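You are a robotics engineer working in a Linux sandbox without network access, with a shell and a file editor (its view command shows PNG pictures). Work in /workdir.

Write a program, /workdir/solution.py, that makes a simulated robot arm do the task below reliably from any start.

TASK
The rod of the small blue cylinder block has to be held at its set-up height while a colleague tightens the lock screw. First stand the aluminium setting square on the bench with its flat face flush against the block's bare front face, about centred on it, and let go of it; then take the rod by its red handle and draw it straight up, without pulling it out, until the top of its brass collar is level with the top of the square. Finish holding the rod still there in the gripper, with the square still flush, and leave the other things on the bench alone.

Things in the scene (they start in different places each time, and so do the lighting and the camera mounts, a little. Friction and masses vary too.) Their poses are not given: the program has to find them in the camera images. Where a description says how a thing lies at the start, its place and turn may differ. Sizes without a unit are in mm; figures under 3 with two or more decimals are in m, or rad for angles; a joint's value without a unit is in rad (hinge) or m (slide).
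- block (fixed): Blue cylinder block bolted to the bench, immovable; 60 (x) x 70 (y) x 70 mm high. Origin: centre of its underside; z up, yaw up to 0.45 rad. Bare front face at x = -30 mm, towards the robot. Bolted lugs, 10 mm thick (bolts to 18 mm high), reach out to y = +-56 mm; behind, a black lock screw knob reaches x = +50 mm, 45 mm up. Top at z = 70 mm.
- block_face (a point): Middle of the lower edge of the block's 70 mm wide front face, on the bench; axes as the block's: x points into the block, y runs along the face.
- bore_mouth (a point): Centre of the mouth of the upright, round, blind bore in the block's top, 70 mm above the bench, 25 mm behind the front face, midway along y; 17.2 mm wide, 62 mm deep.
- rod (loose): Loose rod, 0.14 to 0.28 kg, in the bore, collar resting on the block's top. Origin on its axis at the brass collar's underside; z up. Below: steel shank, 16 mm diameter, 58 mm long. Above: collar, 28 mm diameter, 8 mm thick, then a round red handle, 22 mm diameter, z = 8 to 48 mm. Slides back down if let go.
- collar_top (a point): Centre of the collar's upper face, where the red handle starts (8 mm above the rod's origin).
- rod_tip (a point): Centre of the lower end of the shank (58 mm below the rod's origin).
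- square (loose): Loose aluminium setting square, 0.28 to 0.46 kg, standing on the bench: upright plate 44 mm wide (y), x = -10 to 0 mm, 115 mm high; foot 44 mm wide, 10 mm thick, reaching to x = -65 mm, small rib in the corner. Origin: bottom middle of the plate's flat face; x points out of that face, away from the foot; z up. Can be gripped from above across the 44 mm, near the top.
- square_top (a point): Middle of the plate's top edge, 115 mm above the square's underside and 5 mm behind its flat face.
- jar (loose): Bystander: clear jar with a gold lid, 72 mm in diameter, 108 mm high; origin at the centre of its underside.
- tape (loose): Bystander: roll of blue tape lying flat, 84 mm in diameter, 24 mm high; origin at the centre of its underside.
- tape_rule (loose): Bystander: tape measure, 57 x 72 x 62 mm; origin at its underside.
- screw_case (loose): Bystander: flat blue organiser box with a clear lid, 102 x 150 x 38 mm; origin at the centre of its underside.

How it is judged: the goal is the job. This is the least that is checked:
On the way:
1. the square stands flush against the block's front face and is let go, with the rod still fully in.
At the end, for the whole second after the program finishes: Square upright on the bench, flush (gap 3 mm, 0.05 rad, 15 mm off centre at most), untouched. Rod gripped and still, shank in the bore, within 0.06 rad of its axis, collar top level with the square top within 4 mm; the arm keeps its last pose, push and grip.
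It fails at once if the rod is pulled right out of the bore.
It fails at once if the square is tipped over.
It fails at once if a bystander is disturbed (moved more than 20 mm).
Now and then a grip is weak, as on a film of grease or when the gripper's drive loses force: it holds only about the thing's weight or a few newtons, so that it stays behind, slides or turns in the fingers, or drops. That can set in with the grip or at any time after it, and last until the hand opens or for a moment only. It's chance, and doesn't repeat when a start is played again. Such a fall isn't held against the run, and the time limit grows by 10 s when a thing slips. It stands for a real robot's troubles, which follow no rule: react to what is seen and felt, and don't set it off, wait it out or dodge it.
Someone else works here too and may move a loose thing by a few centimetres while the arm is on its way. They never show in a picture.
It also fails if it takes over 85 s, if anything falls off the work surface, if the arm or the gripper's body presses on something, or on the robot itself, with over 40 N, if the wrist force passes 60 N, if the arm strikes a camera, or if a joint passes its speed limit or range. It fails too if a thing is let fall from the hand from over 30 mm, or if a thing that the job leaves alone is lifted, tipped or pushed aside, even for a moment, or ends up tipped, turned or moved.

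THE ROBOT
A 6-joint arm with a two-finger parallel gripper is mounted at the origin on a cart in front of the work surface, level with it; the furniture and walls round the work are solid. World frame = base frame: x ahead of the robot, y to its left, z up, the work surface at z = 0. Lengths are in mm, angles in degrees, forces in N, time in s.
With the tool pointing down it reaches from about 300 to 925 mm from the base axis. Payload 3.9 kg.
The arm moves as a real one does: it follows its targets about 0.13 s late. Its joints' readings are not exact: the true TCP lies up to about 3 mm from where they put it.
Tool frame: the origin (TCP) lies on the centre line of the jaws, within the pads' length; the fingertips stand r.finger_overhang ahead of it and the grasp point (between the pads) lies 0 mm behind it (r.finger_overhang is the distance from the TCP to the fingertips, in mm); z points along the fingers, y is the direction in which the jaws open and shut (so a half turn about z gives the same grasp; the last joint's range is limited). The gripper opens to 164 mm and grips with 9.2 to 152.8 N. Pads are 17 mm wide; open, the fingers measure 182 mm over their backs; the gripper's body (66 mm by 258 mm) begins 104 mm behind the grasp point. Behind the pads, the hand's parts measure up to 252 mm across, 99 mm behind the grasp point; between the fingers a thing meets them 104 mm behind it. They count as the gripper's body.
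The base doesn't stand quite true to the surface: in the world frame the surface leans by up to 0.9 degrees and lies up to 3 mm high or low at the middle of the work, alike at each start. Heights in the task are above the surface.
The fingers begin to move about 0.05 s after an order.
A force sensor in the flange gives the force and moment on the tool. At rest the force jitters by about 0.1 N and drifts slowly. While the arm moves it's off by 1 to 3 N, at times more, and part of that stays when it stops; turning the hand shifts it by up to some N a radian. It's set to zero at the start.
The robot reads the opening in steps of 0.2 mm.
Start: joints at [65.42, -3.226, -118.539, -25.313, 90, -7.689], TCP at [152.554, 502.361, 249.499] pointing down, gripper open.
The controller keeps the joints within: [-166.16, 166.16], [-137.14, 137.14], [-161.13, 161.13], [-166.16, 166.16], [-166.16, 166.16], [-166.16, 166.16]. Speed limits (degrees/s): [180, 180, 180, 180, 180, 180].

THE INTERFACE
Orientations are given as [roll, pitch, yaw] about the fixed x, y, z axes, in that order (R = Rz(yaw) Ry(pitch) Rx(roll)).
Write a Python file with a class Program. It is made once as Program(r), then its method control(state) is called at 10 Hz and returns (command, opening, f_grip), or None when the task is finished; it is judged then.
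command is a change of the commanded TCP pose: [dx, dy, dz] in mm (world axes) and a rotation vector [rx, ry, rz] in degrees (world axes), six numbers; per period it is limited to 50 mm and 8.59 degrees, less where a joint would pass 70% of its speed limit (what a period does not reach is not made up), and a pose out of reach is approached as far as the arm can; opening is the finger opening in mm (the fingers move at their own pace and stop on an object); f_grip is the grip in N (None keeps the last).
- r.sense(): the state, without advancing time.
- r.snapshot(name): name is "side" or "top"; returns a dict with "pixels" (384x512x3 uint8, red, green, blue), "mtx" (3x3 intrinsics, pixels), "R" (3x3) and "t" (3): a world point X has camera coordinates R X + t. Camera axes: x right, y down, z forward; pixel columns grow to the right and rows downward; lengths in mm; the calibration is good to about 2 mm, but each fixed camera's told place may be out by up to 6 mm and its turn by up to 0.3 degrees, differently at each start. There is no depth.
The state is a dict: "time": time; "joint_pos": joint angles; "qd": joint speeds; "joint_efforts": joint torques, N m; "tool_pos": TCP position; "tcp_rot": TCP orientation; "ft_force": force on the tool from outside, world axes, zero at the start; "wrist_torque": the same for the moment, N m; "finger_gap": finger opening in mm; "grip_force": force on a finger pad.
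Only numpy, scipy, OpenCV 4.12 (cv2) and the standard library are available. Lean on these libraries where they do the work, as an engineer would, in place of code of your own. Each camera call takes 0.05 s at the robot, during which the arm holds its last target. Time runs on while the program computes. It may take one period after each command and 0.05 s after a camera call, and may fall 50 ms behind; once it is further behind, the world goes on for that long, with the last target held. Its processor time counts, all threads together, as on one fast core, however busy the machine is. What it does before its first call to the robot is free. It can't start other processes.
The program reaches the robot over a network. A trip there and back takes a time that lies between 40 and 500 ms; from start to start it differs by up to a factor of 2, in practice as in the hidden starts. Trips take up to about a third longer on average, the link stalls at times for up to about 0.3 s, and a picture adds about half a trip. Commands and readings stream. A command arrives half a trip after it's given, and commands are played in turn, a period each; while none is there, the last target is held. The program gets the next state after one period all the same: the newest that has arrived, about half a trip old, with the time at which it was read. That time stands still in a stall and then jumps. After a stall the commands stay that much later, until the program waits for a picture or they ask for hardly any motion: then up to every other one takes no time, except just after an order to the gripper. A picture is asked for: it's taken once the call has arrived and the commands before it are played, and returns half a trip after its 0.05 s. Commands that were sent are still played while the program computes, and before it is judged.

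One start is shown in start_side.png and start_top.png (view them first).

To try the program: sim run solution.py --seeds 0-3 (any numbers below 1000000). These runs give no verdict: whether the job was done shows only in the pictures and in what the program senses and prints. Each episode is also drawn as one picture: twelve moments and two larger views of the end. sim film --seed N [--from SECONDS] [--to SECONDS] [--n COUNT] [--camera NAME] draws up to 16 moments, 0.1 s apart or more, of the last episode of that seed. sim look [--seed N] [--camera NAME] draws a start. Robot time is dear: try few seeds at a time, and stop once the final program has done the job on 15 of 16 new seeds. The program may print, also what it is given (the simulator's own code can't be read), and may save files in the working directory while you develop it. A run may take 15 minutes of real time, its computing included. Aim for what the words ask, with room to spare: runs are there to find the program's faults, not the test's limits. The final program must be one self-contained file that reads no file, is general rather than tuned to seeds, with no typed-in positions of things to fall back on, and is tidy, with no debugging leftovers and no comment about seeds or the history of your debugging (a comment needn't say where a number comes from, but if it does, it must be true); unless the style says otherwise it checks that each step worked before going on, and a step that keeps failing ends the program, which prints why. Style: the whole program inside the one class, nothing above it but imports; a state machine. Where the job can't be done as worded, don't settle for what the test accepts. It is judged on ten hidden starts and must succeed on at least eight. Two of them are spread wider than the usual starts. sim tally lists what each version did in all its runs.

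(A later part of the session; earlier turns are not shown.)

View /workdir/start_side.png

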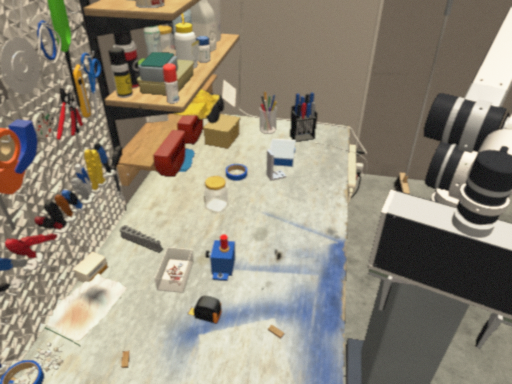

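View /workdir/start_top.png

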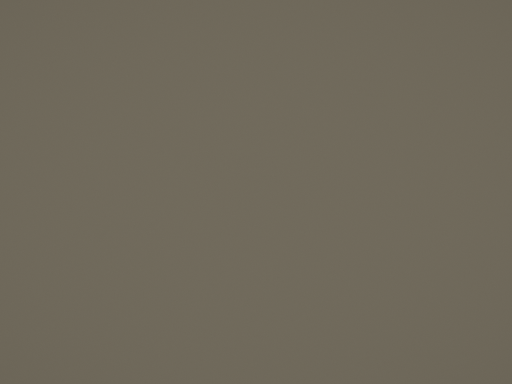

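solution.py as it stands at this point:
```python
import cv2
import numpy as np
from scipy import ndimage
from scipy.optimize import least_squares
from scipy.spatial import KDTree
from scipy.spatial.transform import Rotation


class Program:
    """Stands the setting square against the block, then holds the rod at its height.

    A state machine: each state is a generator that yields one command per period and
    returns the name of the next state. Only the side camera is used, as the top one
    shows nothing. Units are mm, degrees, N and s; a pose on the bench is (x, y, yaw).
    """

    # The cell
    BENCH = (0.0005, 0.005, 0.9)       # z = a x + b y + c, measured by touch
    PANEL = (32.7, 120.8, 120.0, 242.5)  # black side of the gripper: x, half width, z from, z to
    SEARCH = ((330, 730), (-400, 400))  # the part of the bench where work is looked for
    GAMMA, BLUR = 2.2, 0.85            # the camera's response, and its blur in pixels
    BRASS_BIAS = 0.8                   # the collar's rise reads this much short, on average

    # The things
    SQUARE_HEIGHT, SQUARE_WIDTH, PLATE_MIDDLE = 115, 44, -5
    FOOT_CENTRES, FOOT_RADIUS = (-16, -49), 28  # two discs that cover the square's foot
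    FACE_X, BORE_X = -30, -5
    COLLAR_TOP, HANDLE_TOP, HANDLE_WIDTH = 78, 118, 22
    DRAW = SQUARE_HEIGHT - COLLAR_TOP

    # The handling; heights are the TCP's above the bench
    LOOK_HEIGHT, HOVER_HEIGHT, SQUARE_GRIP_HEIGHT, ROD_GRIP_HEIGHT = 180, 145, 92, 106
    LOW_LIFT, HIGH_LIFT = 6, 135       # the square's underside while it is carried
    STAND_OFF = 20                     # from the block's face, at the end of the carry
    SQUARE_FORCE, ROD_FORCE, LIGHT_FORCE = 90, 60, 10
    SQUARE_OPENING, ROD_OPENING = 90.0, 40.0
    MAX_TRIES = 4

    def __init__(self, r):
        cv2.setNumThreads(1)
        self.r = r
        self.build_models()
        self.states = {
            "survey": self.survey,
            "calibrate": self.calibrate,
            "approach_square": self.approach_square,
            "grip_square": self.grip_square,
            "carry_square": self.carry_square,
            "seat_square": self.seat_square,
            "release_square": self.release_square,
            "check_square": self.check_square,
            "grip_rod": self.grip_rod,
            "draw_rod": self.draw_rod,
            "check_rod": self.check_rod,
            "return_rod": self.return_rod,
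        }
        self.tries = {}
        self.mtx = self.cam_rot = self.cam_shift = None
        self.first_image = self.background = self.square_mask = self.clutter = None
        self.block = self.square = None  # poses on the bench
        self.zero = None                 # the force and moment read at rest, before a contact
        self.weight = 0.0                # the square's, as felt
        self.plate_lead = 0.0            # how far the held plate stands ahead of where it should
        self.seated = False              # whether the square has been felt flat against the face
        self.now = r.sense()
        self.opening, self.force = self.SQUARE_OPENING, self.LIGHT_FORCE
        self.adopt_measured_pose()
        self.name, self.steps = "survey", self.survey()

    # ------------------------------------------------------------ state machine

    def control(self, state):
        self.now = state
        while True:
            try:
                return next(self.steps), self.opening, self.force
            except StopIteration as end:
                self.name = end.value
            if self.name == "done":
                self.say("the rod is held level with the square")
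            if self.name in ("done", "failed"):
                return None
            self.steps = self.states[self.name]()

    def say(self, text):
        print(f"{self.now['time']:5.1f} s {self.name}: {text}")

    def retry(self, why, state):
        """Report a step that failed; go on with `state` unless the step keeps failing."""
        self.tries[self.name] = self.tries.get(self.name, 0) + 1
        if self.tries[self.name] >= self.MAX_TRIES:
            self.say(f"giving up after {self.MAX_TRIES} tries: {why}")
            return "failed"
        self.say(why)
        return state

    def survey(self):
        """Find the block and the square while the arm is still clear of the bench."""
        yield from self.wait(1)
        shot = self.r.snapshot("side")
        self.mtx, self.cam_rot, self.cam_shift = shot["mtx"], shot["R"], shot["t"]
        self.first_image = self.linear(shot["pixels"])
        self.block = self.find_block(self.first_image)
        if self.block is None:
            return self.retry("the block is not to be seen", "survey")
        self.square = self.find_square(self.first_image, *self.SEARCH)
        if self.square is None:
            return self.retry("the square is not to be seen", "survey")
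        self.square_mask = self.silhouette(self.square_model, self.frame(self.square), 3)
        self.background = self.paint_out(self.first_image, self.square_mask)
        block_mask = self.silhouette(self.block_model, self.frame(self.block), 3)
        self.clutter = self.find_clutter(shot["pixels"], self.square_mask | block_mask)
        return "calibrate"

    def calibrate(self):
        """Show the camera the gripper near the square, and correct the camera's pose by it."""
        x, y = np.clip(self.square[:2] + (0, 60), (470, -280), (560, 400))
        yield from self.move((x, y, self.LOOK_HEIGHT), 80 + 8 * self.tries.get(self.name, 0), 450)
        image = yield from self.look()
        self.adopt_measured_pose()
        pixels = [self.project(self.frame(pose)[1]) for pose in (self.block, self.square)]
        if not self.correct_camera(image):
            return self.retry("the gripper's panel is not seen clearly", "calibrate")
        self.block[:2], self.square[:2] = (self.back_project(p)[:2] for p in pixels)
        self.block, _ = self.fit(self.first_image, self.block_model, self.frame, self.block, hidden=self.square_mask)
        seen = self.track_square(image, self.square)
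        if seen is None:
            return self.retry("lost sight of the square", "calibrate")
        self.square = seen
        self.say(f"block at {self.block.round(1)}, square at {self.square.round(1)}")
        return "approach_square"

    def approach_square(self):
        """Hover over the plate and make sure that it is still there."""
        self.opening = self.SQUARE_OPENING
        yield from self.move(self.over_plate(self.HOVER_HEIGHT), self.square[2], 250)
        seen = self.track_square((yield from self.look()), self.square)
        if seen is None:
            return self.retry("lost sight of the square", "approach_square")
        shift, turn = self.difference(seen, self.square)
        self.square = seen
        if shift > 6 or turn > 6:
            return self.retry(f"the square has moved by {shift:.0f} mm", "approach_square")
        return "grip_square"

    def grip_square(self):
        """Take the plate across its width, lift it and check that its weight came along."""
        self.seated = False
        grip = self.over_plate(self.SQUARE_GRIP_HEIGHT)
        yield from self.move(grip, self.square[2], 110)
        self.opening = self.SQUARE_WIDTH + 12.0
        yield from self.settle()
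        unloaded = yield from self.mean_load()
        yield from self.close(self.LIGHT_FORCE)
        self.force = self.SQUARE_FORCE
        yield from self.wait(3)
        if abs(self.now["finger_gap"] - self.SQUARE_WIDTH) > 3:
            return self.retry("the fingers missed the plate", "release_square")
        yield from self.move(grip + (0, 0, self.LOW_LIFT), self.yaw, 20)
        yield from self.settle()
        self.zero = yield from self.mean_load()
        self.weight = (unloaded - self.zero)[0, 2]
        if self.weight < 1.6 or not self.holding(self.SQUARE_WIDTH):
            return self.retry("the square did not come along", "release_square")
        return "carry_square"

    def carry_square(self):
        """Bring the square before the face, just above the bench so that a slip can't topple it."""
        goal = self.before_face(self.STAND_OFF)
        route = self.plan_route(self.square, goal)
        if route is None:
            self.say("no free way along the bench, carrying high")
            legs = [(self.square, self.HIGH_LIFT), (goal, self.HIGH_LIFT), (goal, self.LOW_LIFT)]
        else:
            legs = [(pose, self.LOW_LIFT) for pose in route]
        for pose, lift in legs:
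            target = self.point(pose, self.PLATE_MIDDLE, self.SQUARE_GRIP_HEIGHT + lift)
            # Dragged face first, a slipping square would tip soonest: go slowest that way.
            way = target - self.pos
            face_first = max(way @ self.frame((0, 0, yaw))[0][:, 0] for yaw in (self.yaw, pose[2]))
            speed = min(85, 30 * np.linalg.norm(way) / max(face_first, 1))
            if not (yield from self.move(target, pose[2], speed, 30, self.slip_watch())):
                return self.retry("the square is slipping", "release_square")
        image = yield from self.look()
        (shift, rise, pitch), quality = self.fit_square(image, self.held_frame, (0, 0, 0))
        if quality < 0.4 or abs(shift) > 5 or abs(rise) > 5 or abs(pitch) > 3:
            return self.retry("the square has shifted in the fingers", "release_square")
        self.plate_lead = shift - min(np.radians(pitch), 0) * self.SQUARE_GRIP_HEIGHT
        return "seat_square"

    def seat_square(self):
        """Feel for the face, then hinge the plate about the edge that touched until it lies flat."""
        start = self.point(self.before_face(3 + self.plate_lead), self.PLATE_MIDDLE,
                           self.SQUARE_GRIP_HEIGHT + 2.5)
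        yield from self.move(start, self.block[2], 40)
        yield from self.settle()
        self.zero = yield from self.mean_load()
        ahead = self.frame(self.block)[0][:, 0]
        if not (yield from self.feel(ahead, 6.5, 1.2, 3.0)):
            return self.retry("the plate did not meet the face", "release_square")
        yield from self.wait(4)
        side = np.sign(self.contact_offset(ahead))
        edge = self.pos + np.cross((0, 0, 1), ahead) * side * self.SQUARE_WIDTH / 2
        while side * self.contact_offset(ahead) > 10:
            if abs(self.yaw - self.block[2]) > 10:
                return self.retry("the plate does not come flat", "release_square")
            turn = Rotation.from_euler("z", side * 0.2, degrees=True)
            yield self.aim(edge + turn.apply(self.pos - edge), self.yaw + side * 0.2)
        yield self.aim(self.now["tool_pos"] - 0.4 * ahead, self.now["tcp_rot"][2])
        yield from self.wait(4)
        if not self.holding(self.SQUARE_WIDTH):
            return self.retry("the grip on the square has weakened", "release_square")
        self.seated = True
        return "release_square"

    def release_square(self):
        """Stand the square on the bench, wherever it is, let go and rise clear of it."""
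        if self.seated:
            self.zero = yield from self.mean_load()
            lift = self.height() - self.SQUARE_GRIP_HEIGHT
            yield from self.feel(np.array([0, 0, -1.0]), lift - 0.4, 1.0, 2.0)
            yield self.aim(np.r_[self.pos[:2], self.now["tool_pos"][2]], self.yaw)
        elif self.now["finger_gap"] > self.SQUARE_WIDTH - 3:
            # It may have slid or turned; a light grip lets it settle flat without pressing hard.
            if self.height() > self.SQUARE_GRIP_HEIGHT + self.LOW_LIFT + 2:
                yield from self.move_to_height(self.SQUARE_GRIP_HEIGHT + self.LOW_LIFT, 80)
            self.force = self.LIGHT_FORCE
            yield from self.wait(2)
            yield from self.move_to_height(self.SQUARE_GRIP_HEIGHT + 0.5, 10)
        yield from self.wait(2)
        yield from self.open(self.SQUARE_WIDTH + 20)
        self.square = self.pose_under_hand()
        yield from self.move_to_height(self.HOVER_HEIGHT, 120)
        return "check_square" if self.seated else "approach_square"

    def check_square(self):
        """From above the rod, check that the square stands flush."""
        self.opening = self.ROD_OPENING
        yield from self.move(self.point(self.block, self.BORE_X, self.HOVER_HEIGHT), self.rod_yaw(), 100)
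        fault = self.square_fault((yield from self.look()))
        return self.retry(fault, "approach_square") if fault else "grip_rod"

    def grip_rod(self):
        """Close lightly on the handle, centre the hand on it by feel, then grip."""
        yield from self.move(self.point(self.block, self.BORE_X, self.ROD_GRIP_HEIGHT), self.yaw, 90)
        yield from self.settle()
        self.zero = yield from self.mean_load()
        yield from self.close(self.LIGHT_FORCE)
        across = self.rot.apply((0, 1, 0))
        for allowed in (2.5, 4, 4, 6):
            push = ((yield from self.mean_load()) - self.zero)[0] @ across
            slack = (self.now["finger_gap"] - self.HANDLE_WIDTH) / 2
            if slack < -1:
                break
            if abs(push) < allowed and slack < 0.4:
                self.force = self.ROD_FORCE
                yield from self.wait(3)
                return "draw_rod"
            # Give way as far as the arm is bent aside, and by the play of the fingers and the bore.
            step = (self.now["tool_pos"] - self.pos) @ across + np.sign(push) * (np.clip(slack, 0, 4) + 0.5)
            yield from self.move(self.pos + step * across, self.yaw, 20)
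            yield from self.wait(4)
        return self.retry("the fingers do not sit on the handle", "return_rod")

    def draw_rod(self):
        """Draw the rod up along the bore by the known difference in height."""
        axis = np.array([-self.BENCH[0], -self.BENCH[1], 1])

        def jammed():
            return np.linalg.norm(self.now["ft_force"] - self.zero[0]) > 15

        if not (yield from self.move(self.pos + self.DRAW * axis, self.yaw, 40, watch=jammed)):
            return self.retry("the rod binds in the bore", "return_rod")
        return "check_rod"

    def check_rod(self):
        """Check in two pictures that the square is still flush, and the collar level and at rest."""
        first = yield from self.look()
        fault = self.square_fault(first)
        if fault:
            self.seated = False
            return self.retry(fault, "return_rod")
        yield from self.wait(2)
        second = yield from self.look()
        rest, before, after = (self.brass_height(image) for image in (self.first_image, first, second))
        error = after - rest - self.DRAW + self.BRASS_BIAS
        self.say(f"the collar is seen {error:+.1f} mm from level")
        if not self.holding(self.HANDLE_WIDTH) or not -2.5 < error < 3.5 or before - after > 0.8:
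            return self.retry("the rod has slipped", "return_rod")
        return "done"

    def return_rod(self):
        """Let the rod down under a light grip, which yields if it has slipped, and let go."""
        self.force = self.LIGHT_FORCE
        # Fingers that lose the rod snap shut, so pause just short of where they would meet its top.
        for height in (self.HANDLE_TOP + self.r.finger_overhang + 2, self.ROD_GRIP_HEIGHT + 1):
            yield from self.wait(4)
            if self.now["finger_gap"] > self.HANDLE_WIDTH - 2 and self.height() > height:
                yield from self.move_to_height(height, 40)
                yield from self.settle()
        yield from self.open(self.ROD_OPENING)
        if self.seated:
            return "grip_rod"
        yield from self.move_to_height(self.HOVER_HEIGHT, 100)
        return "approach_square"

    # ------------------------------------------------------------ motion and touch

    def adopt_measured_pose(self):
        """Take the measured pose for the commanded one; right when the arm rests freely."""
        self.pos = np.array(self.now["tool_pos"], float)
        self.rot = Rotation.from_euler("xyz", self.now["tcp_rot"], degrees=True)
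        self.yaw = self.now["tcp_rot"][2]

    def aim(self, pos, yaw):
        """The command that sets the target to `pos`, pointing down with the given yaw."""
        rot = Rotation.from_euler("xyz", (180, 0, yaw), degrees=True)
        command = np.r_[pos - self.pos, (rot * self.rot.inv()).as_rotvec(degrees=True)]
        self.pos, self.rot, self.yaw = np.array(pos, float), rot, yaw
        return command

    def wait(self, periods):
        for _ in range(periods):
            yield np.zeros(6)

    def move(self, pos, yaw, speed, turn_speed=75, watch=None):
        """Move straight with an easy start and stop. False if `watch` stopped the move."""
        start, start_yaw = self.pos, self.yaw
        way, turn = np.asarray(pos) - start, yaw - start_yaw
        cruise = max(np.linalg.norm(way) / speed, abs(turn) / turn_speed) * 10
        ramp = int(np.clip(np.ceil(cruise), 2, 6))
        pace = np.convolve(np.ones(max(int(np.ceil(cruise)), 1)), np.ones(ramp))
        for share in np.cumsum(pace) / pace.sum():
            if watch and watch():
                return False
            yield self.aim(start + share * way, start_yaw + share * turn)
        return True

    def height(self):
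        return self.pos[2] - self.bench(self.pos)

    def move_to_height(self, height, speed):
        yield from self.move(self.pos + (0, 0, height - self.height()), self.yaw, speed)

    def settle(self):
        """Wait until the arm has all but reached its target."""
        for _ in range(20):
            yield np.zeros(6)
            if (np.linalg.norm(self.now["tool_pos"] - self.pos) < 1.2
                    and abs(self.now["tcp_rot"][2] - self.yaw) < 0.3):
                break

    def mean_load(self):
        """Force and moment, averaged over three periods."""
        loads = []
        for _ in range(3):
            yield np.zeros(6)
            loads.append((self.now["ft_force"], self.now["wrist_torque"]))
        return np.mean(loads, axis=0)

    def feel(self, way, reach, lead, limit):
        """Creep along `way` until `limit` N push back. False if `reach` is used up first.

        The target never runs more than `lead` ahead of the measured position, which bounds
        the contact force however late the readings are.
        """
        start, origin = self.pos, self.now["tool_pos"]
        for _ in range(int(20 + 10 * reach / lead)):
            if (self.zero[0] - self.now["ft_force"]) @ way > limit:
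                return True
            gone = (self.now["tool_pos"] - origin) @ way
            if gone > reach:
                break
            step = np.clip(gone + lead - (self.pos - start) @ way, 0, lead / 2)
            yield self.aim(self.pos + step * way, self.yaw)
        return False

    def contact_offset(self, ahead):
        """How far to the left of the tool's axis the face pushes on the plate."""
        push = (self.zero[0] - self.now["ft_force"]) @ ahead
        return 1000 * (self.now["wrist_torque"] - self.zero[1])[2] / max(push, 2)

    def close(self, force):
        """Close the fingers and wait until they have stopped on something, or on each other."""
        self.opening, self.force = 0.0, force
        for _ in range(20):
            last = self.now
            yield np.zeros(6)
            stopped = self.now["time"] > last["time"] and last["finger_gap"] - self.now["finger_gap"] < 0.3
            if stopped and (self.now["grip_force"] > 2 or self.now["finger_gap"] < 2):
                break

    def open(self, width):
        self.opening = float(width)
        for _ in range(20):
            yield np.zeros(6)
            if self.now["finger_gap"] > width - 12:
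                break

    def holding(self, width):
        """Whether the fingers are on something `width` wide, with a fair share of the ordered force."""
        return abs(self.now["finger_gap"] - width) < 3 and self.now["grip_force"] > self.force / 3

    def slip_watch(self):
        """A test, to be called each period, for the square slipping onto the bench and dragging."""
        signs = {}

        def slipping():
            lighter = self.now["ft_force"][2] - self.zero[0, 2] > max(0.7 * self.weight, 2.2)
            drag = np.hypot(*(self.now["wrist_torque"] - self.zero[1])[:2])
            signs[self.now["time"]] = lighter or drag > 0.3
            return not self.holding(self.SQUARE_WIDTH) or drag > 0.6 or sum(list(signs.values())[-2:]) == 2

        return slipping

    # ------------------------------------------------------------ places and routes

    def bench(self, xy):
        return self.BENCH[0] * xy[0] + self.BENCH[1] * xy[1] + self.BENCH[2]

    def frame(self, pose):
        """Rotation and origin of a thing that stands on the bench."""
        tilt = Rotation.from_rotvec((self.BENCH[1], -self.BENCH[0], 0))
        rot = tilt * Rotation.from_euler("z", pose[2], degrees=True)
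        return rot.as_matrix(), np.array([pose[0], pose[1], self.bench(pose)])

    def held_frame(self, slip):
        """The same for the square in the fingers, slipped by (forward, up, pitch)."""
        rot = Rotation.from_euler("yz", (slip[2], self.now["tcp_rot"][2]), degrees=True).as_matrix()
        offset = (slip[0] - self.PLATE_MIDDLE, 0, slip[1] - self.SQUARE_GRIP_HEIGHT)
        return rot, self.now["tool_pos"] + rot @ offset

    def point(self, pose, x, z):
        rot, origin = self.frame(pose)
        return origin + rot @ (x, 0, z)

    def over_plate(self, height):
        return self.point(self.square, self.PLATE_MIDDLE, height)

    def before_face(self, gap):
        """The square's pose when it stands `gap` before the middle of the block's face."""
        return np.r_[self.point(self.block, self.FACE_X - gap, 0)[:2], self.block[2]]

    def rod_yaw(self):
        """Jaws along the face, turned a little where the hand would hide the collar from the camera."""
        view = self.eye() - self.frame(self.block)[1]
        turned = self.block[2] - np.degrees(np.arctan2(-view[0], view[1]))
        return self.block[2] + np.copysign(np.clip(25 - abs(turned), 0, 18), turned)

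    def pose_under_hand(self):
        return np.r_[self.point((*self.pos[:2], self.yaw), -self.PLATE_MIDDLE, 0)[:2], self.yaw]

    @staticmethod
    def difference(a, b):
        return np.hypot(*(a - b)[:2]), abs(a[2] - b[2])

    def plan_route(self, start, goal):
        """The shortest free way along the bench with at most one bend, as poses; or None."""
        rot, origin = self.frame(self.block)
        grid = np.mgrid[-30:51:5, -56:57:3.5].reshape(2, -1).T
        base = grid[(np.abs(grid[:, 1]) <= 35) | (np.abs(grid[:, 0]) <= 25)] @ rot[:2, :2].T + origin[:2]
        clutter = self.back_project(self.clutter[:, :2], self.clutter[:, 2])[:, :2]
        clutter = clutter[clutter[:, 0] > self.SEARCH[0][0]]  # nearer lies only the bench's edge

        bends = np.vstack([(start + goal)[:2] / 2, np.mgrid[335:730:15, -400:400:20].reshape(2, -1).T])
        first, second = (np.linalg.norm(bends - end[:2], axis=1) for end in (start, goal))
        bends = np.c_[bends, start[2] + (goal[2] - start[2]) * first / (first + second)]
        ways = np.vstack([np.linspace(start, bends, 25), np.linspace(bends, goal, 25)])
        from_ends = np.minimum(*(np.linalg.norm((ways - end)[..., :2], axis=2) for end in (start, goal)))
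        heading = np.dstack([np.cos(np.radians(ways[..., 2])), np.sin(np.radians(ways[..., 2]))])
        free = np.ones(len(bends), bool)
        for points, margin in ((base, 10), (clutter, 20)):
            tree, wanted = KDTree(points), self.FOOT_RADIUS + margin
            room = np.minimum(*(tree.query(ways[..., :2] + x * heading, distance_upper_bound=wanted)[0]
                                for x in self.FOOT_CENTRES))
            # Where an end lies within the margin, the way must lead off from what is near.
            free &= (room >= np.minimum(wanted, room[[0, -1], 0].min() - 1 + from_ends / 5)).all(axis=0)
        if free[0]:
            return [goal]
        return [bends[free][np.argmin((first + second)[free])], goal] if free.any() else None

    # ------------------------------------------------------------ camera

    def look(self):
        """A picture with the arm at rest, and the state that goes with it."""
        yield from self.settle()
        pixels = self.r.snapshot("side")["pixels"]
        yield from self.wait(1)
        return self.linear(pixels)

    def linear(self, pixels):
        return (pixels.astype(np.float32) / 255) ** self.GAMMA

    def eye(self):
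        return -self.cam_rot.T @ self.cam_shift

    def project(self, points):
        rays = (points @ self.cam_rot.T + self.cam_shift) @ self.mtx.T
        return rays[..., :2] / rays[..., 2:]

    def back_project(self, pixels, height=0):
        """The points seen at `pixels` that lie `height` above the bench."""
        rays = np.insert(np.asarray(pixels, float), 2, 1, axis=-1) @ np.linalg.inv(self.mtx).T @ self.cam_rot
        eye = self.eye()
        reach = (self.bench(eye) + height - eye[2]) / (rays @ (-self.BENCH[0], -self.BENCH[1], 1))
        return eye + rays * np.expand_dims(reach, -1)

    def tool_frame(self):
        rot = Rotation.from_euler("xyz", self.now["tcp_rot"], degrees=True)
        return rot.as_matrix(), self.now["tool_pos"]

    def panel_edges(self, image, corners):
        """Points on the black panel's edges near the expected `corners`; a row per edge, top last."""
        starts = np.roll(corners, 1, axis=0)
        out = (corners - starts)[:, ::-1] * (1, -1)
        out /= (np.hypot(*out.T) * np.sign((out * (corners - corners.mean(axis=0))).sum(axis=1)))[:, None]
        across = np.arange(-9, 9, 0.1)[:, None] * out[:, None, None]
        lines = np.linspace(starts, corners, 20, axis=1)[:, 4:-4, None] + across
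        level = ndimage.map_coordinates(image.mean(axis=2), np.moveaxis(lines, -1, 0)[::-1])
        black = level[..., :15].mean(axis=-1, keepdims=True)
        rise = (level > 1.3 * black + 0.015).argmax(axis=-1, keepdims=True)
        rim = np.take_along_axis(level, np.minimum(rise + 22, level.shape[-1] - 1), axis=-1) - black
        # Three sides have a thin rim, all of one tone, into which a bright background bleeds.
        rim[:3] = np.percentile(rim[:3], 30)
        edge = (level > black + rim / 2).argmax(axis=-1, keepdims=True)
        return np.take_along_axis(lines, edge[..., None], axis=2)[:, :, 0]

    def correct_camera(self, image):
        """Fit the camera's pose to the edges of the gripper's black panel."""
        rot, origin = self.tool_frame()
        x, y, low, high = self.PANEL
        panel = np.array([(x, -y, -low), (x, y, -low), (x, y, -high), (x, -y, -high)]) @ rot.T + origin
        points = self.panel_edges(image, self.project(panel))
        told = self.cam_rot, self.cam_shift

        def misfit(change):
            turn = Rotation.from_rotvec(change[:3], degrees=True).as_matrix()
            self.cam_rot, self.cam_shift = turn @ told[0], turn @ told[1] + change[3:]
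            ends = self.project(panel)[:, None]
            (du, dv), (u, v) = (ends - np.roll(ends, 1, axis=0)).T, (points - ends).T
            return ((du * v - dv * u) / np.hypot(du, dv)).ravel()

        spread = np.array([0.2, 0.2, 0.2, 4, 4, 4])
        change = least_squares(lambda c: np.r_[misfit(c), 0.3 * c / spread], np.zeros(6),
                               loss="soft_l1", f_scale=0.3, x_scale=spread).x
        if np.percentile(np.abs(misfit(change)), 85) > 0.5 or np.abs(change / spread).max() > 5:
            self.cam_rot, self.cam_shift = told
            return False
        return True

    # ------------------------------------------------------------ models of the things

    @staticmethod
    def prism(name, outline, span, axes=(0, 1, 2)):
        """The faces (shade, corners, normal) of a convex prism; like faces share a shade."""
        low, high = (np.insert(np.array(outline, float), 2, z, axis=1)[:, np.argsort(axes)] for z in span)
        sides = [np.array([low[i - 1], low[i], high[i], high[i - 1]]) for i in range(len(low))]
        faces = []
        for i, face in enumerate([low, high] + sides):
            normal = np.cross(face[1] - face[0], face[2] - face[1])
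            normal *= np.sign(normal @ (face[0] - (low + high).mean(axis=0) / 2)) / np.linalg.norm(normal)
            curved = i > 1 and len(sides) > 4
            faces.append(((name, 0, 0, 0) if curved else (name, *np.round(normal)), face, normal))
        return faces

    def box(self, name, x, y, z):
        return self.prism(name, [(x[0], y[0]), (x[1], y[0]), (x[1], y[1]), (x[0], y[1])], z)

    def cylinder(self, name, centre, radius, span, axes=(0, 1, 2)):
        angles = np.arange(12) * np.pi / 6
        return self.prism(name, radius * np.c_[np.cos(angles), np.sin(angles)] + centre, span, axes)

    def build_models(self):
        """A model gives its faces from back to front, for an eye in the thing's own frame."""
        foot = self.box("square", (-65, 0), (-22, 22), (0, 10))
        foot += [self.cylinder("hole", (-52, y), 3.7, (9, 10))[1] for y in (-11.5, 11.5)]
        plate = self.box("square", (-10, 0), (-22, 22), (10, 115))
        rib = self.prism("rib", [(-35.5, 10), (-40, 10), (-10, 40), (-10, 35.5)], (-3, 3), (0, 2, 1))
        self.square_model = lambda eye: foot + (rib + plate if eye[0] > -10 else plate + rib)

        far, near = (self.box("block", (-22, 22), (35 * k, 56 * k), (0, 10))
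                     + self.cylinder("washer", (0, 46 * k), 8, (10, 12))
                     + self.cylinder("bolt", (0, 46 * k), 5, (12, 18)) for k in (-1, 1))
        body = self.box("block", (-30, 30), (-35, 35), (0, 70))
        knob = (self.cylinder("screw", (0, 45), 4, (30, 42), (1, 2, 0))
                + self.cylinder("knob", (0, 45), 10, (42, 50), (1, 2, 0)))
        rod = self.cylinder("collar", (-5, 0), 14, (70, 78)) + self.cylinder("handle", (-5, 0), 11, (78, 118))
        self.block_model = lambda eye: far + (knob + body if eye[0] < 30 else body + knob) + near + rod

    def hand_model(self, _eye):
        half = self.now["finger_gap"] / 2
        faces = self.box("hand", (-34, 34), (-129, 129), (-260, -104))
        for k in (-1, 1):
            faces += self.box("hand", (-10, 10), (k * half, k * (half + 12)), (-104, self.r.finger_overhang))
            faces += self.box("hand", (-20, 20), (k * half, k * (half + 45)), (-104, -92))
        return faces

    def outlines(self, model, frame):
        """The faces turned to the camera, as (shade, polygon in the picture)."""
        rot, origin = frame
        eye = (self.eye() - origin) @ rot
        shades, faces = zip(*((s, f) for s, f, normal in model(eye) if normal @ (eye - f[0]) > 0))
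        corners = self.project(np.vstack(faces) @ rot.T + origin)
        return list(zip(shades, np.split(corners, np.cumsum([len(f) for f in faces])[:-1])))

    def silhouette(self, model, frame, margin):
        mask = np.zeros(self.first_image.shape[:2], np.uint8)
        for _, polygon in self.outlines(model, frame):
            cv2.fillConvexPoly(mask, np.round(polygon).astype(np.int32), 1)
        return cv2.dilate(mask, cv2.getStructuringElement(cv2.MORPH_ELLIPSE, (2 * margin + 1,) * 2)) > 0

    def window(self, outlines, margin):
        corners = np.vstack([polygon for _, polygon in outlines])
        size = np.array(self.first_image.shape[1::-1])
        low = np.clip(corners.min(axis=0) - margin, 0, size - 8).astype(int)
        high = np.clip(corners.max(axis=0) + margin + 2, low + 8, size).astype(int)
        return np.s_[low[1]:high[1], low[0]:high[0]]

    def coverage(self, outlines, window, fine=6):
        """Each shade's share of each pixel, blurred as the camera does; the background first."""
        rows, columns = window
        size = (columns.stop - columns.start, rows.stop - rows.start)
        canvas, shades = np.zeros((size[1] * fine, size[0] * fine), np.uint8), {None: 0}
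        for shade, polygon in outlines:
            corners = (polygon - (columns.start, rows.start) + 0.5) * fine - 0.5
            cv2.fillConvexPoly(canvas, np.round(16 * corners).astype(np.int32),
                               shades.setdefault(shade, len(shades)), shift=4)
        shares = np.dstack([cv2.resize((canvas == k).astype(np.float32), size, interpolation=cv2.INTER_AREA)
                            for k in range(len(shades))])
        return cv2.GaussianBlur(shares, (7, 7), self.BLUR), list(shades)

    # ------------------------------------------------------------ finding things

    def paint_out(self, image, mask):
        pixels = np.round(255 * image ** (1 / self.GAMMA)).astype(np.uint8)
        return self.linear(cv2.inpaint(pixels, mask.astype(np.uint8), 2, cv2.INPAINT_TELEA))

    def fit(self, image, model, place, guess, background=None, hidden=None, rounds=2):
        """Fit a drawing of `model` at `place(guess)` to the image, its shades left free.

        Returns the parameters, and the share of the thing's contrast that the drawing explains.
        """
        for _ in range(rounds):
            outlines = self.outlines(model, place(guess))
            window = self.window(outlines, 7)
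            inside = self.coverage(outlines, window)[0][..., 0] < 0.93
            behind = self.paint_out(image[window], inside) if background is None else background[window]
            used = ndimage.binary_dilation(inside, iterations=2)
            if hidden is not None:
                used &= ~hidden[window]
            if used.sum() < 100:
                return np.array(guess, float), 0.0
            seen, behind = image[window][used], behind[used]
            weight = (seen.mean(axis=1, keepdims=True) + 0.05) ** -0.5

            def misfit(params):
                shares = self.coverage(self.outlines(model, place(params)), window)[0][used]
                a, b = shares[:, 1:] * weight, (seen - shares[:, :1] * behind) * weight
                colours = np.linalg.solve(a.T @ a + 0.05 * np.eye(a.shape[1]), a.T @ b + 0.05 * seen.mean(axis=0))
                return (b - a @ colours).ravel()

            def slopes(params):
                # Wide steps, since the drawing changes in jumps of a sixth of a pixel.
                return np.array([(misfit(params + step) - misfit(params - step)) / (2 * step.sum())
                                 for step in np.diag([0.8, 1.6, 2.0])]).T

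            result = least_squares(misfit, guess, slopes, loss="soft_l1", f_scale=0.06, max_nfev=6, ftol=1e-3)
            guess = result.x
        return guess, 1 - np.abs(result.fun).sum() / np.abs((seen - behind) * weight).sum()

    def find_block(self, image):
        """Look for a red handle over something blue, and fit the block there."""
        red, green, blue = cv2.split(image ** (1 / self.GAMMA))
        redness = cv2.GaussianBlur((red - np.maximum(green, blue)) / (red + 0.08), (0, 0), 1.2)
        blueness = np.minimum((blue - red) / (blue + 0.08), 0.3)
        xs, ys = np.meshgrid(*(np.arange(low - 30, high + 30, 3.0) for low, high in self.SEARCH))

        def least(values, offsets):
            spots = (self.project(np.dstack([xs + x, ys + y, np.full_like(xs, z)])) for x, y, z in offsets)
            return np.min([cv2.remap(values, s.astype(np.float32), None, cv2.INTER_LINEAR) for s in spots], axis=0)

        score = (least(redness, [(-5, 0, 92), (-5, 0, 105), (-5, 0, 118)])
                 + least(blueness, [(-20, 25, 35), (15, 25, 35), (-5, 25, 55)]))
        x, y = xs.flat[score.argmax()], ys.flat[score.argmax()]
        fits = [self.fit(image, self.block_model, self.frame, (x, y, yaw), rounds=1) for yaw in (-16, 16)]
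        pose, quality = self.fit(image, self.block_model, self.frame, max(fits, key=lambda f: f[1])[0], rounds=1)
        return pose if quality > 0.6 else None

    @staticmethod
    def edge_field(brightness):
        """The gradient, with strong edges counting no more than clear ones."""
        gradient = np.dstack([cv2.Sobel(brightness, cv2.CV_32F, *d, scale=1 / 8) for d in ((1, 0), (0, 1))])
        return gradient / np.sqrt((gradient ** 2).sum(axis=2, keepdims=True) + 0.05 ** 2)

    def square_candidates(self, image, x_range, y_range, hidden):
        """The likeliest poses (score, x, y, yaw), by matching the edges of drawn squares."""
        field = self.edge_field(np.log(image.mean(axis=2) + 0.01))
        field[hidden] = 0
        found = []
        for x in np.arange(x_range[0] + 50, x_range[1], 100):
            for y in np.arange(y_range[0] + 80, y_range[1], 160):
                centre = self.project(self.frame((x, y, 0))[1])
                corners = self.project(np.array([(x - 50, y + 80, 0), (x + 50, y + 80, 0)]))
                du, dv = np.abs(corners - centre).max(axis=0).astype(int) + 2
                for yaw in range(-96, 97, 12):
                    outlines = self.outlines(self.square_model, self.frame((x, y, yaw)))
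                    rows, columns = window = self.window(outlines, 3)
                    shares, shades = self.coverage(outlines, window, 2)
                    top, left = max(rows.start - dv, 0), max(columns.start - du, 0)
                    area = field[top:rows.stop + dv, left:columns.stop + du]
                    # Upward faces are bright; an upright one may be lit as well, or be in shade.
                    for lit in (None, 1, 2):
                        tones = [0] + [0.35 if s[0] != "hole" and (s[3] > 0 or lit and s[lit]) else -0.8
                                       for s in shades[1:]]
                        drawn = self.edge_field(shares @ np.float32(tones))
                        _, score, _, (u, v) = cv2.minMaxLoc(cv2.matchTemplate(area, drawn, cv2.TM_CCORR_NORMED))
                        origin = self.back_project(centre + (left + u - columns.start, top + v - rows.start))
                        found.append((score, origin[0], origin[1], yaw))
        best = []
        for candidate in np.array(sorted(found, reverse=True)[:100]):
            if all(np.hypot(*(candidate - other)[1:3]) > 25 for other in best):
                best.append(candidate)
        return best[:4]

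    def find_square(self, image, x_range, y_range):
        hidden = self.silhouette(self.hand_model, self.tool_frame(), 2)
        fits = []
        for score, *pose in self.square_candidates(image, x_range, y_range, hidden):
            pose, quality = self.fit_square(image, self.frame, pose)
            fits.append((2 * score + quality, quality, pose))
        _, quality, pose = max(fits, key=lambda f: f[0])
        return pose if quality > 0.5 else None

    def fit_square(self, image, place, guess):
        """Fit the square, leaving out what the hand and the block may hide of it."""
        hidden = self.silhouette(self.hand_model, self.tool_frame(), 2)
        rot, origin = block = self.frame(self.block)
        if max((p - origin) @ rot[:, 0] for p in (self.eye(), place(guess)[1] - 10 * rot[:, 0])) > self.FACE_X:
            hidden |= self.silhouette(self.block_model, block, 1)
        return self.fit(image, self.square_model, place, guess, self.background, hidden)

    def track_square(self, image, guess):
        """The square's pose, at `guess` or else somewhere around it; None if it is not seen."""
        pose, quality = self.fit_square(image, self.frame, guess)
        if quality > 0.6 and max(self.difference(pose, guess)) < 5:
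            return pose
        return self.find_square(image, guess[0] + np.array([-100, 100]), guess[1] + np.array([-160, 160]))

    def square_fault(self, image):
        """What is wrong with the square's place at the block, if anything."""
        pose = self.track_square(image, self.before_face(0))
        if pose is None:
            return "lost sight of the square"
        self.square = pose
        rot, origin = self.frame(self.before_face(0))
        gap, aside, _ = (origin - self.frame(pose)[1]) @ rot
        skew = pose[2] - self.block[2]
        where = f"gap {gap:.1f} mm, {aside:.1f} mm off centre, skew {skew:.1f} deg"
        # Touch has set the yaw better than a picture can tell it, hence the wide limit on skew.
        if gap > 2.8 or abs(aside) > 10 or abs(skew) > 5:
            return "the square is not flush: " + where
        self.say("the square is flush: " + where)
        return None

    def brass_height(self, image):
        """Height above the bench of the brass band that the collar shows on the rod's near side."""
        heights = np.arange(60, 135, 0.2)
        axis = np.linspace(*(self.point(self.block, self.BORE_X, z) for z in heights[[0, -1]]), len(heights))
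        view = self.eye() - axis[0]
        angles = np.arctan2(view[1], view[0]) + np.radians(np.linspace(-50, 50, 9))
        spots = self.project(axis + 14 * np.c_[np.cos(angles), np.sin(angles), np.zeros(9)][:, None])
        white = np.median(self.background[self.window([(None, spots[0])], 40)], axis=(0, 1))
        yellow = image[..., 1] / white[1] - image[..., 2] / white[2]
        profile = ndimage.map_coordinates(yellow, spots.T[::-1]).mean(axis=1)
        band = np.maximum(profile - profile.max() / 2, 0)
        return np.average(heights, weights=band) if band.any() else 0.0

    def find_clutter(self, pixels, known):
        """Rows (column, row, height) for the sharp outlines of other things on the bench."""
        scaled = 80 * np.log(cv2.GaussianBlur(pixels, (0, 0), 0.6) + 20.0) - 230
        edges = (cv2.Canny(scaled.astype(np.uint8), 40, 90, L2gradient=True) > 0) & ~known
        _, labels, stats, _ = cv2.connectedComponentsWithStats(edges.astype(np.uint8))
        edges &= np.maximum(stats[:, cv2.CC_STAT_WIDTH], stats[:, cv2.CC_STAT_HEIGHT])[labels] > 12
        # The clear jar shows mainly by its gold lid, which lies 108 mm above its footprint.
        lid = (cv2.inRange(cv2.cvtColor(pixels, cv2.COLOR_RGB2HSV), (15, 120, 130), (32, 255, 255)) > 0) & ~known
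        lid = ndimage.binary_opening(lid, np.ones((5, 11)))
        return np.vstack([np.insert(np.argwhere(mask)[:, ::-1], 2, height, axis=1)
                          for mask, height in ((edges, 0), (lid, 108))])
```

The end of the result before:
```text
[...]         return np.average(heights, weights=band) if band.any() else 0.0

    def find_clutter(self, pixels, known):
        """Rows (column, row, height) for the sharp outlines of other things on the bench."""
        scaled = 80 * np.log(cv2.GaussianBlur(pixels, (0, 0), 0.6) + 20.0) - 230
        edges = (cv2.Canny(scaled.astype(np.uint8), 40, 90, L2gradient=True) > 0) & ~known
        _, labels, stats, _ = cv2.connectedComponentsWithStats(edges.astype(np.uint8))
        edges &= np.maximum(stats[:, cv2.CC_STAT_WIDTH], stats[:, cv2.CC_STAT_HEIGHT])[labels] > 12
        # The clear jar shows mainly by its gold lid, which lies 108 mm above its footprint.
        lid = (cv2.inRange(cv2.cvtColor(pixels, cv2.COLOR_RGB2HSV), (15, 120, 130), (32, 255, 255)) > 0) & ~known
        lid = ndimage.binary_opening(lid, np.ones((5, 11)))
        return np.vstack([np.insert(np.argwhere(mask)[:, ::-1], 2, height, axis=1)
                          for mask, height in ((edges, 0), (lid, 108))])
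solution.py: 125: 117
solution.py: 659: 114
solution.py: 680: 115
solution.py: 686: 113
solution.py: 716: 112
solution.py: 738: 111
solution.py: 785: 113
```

```bash
cd /workdir; python3 - <<'E'
t=open('solution.py').read()
def rep(a,b):
    global t
    assert a in t,a
    t=t.replace(a,b)
rep("""        start = self.point(self.before_face(3 + self.plate_lead), self.PLATE_MIDDLE,
                           self.SQUARE_GRIP_HEIGHT + 2.5)
        yield from self.move(start, self.block[2], 40)
        yield from self.settle()
        self.zero = yield from self.mean_load()
""","""        start = self.point(self.before_face(3 + self.plate_lead), self.PLATE_MIDDLE,
                           self.SQUARE_GRIP_HEIGHT + self.LOW_LIFT)
        yield from self.move(start, self.block[2], 40)
        yield from self.settle()
        self.zero = yield from self.mean_load()
        if (yield from self.feel(self.DOWN, self.LOW_LIFT / 2, 1.0, 2.5)):
            return self.retry("the square hangs low in the fingers", "release_square")
        self.zero = yield from self.mean_load()
""")
rep("self.feel(np.array([0, 0, -1.0]), lift","self.feel(self.DOWN, lift")
rep("    MAX_TRIES = 4\n","    DOWN = np.array([0, 0, -1.0])\n    MAX_TRIES = 4\n")
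rep("just above the bench so that a slip can't topple it.","just above the bench so that it can't fall far.")
rep("""self.frame, self.block, hidden=self.square_mask)""","""self.frame, self.block,
                                 hidden=self.square_mask)""")
rep("""                colours = np.linalg.solve(a.T @ a + 0.05 * np.eye(a.shape[1]), a.T @ b + 0.05 * seen.mean(axis=0))
""","""                colours = np.linalg.solve(a.T @ a + 0.05 * np.eye(a.shape[1]),
                                          a.T @ b + 0.05 * seen.mean(axis=0))
""")
rep("""            return np.min([cv2.remap(values, s.astype(np.float32), None, cv2.INTER_LINEAR) for s in spots], axis=0)""","""            return np.min([cv2.remap(values, np.float32(s), None, cv2.INTER_LINEAR) for s in spots], axis=0)""")
rep("""        pose, quality = self.fit(image, self.block_model, self.frame, max(fits, key=lambda f: f[1])[0], rounds=1)""","""        pose, _ = max(fits, key=lambda f: f[1])
        pose, quality = self.fit(image, self.block_model, self.frame, pose, rounds=1)""")
rep("""                        _, score, _, (u, v) = cv2.minMaxLoc(cv2.matchTemplate(area, drawn, cv2.TM_CCORR_NORMED))""","""                        match = cv2.matchTemplate(area, drawn, cv2.TM_CCORR_NORMED)
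                        _, score, _, (u, v) = cv2.minMaxLoc(match)""")
rep("""        if max((p - origin) @ rot[:, 0] for p in (self.eye(), place(guess)[1] - 10 * rot[:, 0])) > self.FACE_X:""","""        eye_x, square_x = ((p - origin) @ rot[:, 0] for p in (self.eye(), place(guess)[1]))
        if eye_x > self.FACE_X or square_x > self.FACE_X + 10:""")
rep("""        lid = (cv2.inRange(cv2.cvtColor(pixels, cv2.COLOR_RGB2HSV), (15, 120, 130), (32, 255, 255)) > 0) & ~known
        lid = ndimage.binary_opening(lid, np.ones((5, 11)))""","""        gold = cv2.inRange(cv2.cvtColor(pixels, cv2.COLOR_RGB2HSV), (15, 120, 130), (32, 255, 255)) > 0
        lid = ndimage.binary_opening(gold & ~known, np.ones((5, 11)))""")
rep("""    BENCH = (0.0005, 0.005, 0.9)       # z""","""    BENCH = (0.0005, 0.005, 0.9)         # z""")
rep("(-400, 400))  # the part","(-400, 400))   # the part")
rep("0.85            # the camera","0.85              # the camera")
rep("0.8                   # the collar","0.8                     # the collar")
open('solution.py','w').write(t)
d=open('dbgtail.py').read(); d=d[:d.index("    def open")]
d+='''    def fit_square(self, image, place, guess):
        q,k=super().fit_square(image,place,guess)
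        if self.name!='survey' and (k<.68 or self.name=='carry_square'): print('   fit',self.name,q.round(1),round(k,2))
        return q,k
'''
open('dbgtail.py','w').write(d)
open('inj.py','w').write(t+d+'''    n=0
    def plan_route(self,a,b):
        return None if self.n==0 else super().plan_route(a,b)
    def square_fault(self,im):
        f=super().square_fault(im)
        if self.name=='check_rod' and self.n==0: self.n=1; return 'injected'
        return f
''')
E
mv logs/* old; sim run inj.py --seeds 22; sed -n 296,400p solution.py
```

```text
seed 22: ran (84.97 s, 2.23 s of it while the program computed)
  peaks (forces smoothed over 0.04 s; joint_speed as a share of its limit): {'wrist_N': 22.28, 'joint_speed': 0.34}
  printed:
      4.2 s calibrate: block at [ 422.2 -172.4    7.3], square at [643.2 177.2  23.1]
    log 381653
     10.5 s carry_square: no free way along the bench, carrying high
       fit carry_square [-1.  -4.6 -0.4] 0.78
       fit check_square [ 399.8 -149.2   86. ] 0.46
       fit check_square [330.3 -15.2  66.2] 0.16
       fit check_square [ 314.8 -306.    78.9] 0.32
     34.1 s check_square: the square is flush: gap -0.8 mm, -7.0 mm off centre, skew 2.3 deg
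       fit check_rod [ 399.5 -149.9   85.1] 0.44
       fit check_rod [330.1 -15.4  66.9] 0.17
       fit check_rod [ 312.4 -307.8   89.3] 0.28
     40.8 s check_rod: the square is flush: gap -0.8 mm, -7.6 mm off centre, skew 2.9 deg
     40.8 s check_rod: injected
       fit carry_square [-2.  -5.4  1. ] 0.75
     52.5 s carry_square: the square has shifted in the fingers
       fit approach_square [ 399.7 -189.6   53.1] 0.46
       fit approach_square [405.7 -55.8 127.9] 0.43
     56.5 s approach_square: the square has moved by 7 mm
       fit carry_square [-2.3 -5.   0.2] 0.76
       fit check_square [329.6 -15.   66.4] 0.14
       fit check_square [ 314.5 -308.3   79.4] 0.32
       fit check_square [ 469.6 -310.6   95.5] 0.32
     75.5 s check_square: the square is flush: gap -0.6 mm, -7.3 mm off centre, skew 2.8 deg
       fit check_rod [330.4 -15.4  66.5] 0.17
       fit check_rod [ 399.7 -149.5   84.9] 0.45
       fit check_rod [ 313.9 -307.1   80.2] 0.31
     82.2 s check_rod: the square is flush: gap -0.8 mm, -7.5 mm off centre, skew 2.8 deg
     83.4 s check_rod: the collar is seen -1.6 mm from level
     83.4 s done: the rod is held level with the square
    log 381653
seed 22 drawn, picture: /workdir/pics/film_54_22.png
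1 run

    def return_rod(self):
        """Let the rod down under a light grip, which yields if it has slipped, and let go."""
        self.force = self.LIGHT_FORCE
        # Fingers that lose the rod snap shut, so pause just short of where they would meet its top.
        for height in (self.HANDLE_TOP + self.r.finger_overhang + 2, self.ROD_GRIP_HEIGHT + 1):
            yield from self.wait(4)
            if self.now["finger_gap"] > self.HANDLE_WIDTH - 2 and self.height() > height:
                yield from self.move_to_height(height, 40)
                yield from self.settle()
        yield from self.open(self.ROD_OPENING)
        if self.seated:
            return "grip_rod"
        yield from self.move_to_height(self.HOVER_HEIGHT, 100)
        return "approach_square"

    # ------------------------------------------------------------ motion and touch

    def adopt_measured_pose(self):
        """Take the measured pose for the commanded one; right when the arm rests freely."""
        self.pos = np.array(self.now["tool_pos"], float)
        self.rot = Rotation.from_euler("xyz", self.now["tcp_rot"], degrees=True)
        self.yaw = self.now["tcp_rot"][2]

    def aim(self, pos, yaw):
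        """The command that sets the target to `pos`, pointing down with the given yaw."""
        rot = Rotation.from_euler("xyz", (180, 0, yaw), degrees=True)
        command = np.r_[pos - self.pos, (rot * self.rot.inv()).as_rotvec(degrees=True)]
        self.pos, self.rot, self.yaw = np.array(pos, float), rot, yaw
        return command

    def wait(self, periods):
        for _ in range(periods):
            yield np.zeros(6)

    def move(self, pos, yaw, speed, turn_speed=75, watch=None):
        """Move straight with an easy start and stop. False if `watch` stopped the move."""
        start, start_yaw = self.pos, self.yaw
        way, turn = np.asarray(pos) - start, yaw - start_yaw
        cruise = max(np.linalg.norm(way) / speed, abs(turn) / turn_speed) * 10
        ramp = int(np.clip(np.ceil(cruise), 2, 6))
        pace = np.convolve(np.ones(max(int(np.ceil(cruise)), 1)), np.ones(ramp))
        for share in np.cumsum(pace) / pace.sum():
            if watch and watch():
                return False
            yield self.aim(start + share * way, start_yaw + share * turn)
        return True

    def height(self):
        return self.pos[2] - self.bench(self.pos)

    def move_to_height(self, height, speed):
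        yield from self.move(self.pos + (0, 0, height - self.height()), self.yaw, speed)

    def settle(self):
        """Wait until the arm has all but reached its target."""
        for _ in range(20):
            yield np.zeros(6)
            if (np.linalg.norm(self.now["tool_pos"] - self.pos) < 1.2
                    and abs(self.now["tcp_rot"][2] - self.yaw) < 0.3):
                break

    def mean_load(self):
        """Force and moment, averaged over three periods."""
        loads = []
        for _ in range(3):
            yield np.zeros(6)
            loads.append((self.now["ft_force"], self.now["wrist_torque"]))
        return np.mean(loads, axis=0)

    def feel(self, way, reach, lead, limit):
        """Creep along `way` until `limit` N push back. False if `reach` is used up first.

        The target never runs more than `lead` ahead of the measured position, which bounds
        the contact force however late the readings are.
        """
        start, origin = self.pos, self.now["tool_pos"]
        for _ in range(int(20 + 10 * reach / lead)):
            if (self.zero[0] - self.now["ft_force"]) @ way > limit:
                return True
            gone = (self.now["tool_pos"] - origin) @ way
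            if gone > reach:
                break
            step = np.clip(gone + lead - (self.pos - start) @ way, 0, lead / 2)
            yield self.aim(self.pos + step * way, self.yaw)
        return False

    def contact_offset(self, ahead):
        """How far to the left of the tool's axis the face pushes on the plate."""
        push = (self.zero[0] - self.now["ft_force"]) @ ahead
        return 1000 * (self.now["wrist_torque"] - self.zero[1])[2] / max(push, 2)

    def close(self, force):
        """Close the fingers and wait until they have stopped on something, or on each other."""
        self.opening, self.force = 0.0, force
        for _ in range(20):
            last = self.now
            yield np.zeros(6)
            stopped = self.now["time"] > last["time"] and last["finger_gap"] - self.now["finger_gap"] < 0.3
            if stopped and (self.now["grip_force"] > 2 or self.now["finger_gap"] < 2):
                break

    def open(self, width):
        self.opening = float(width)
        for _ in range(20):
```

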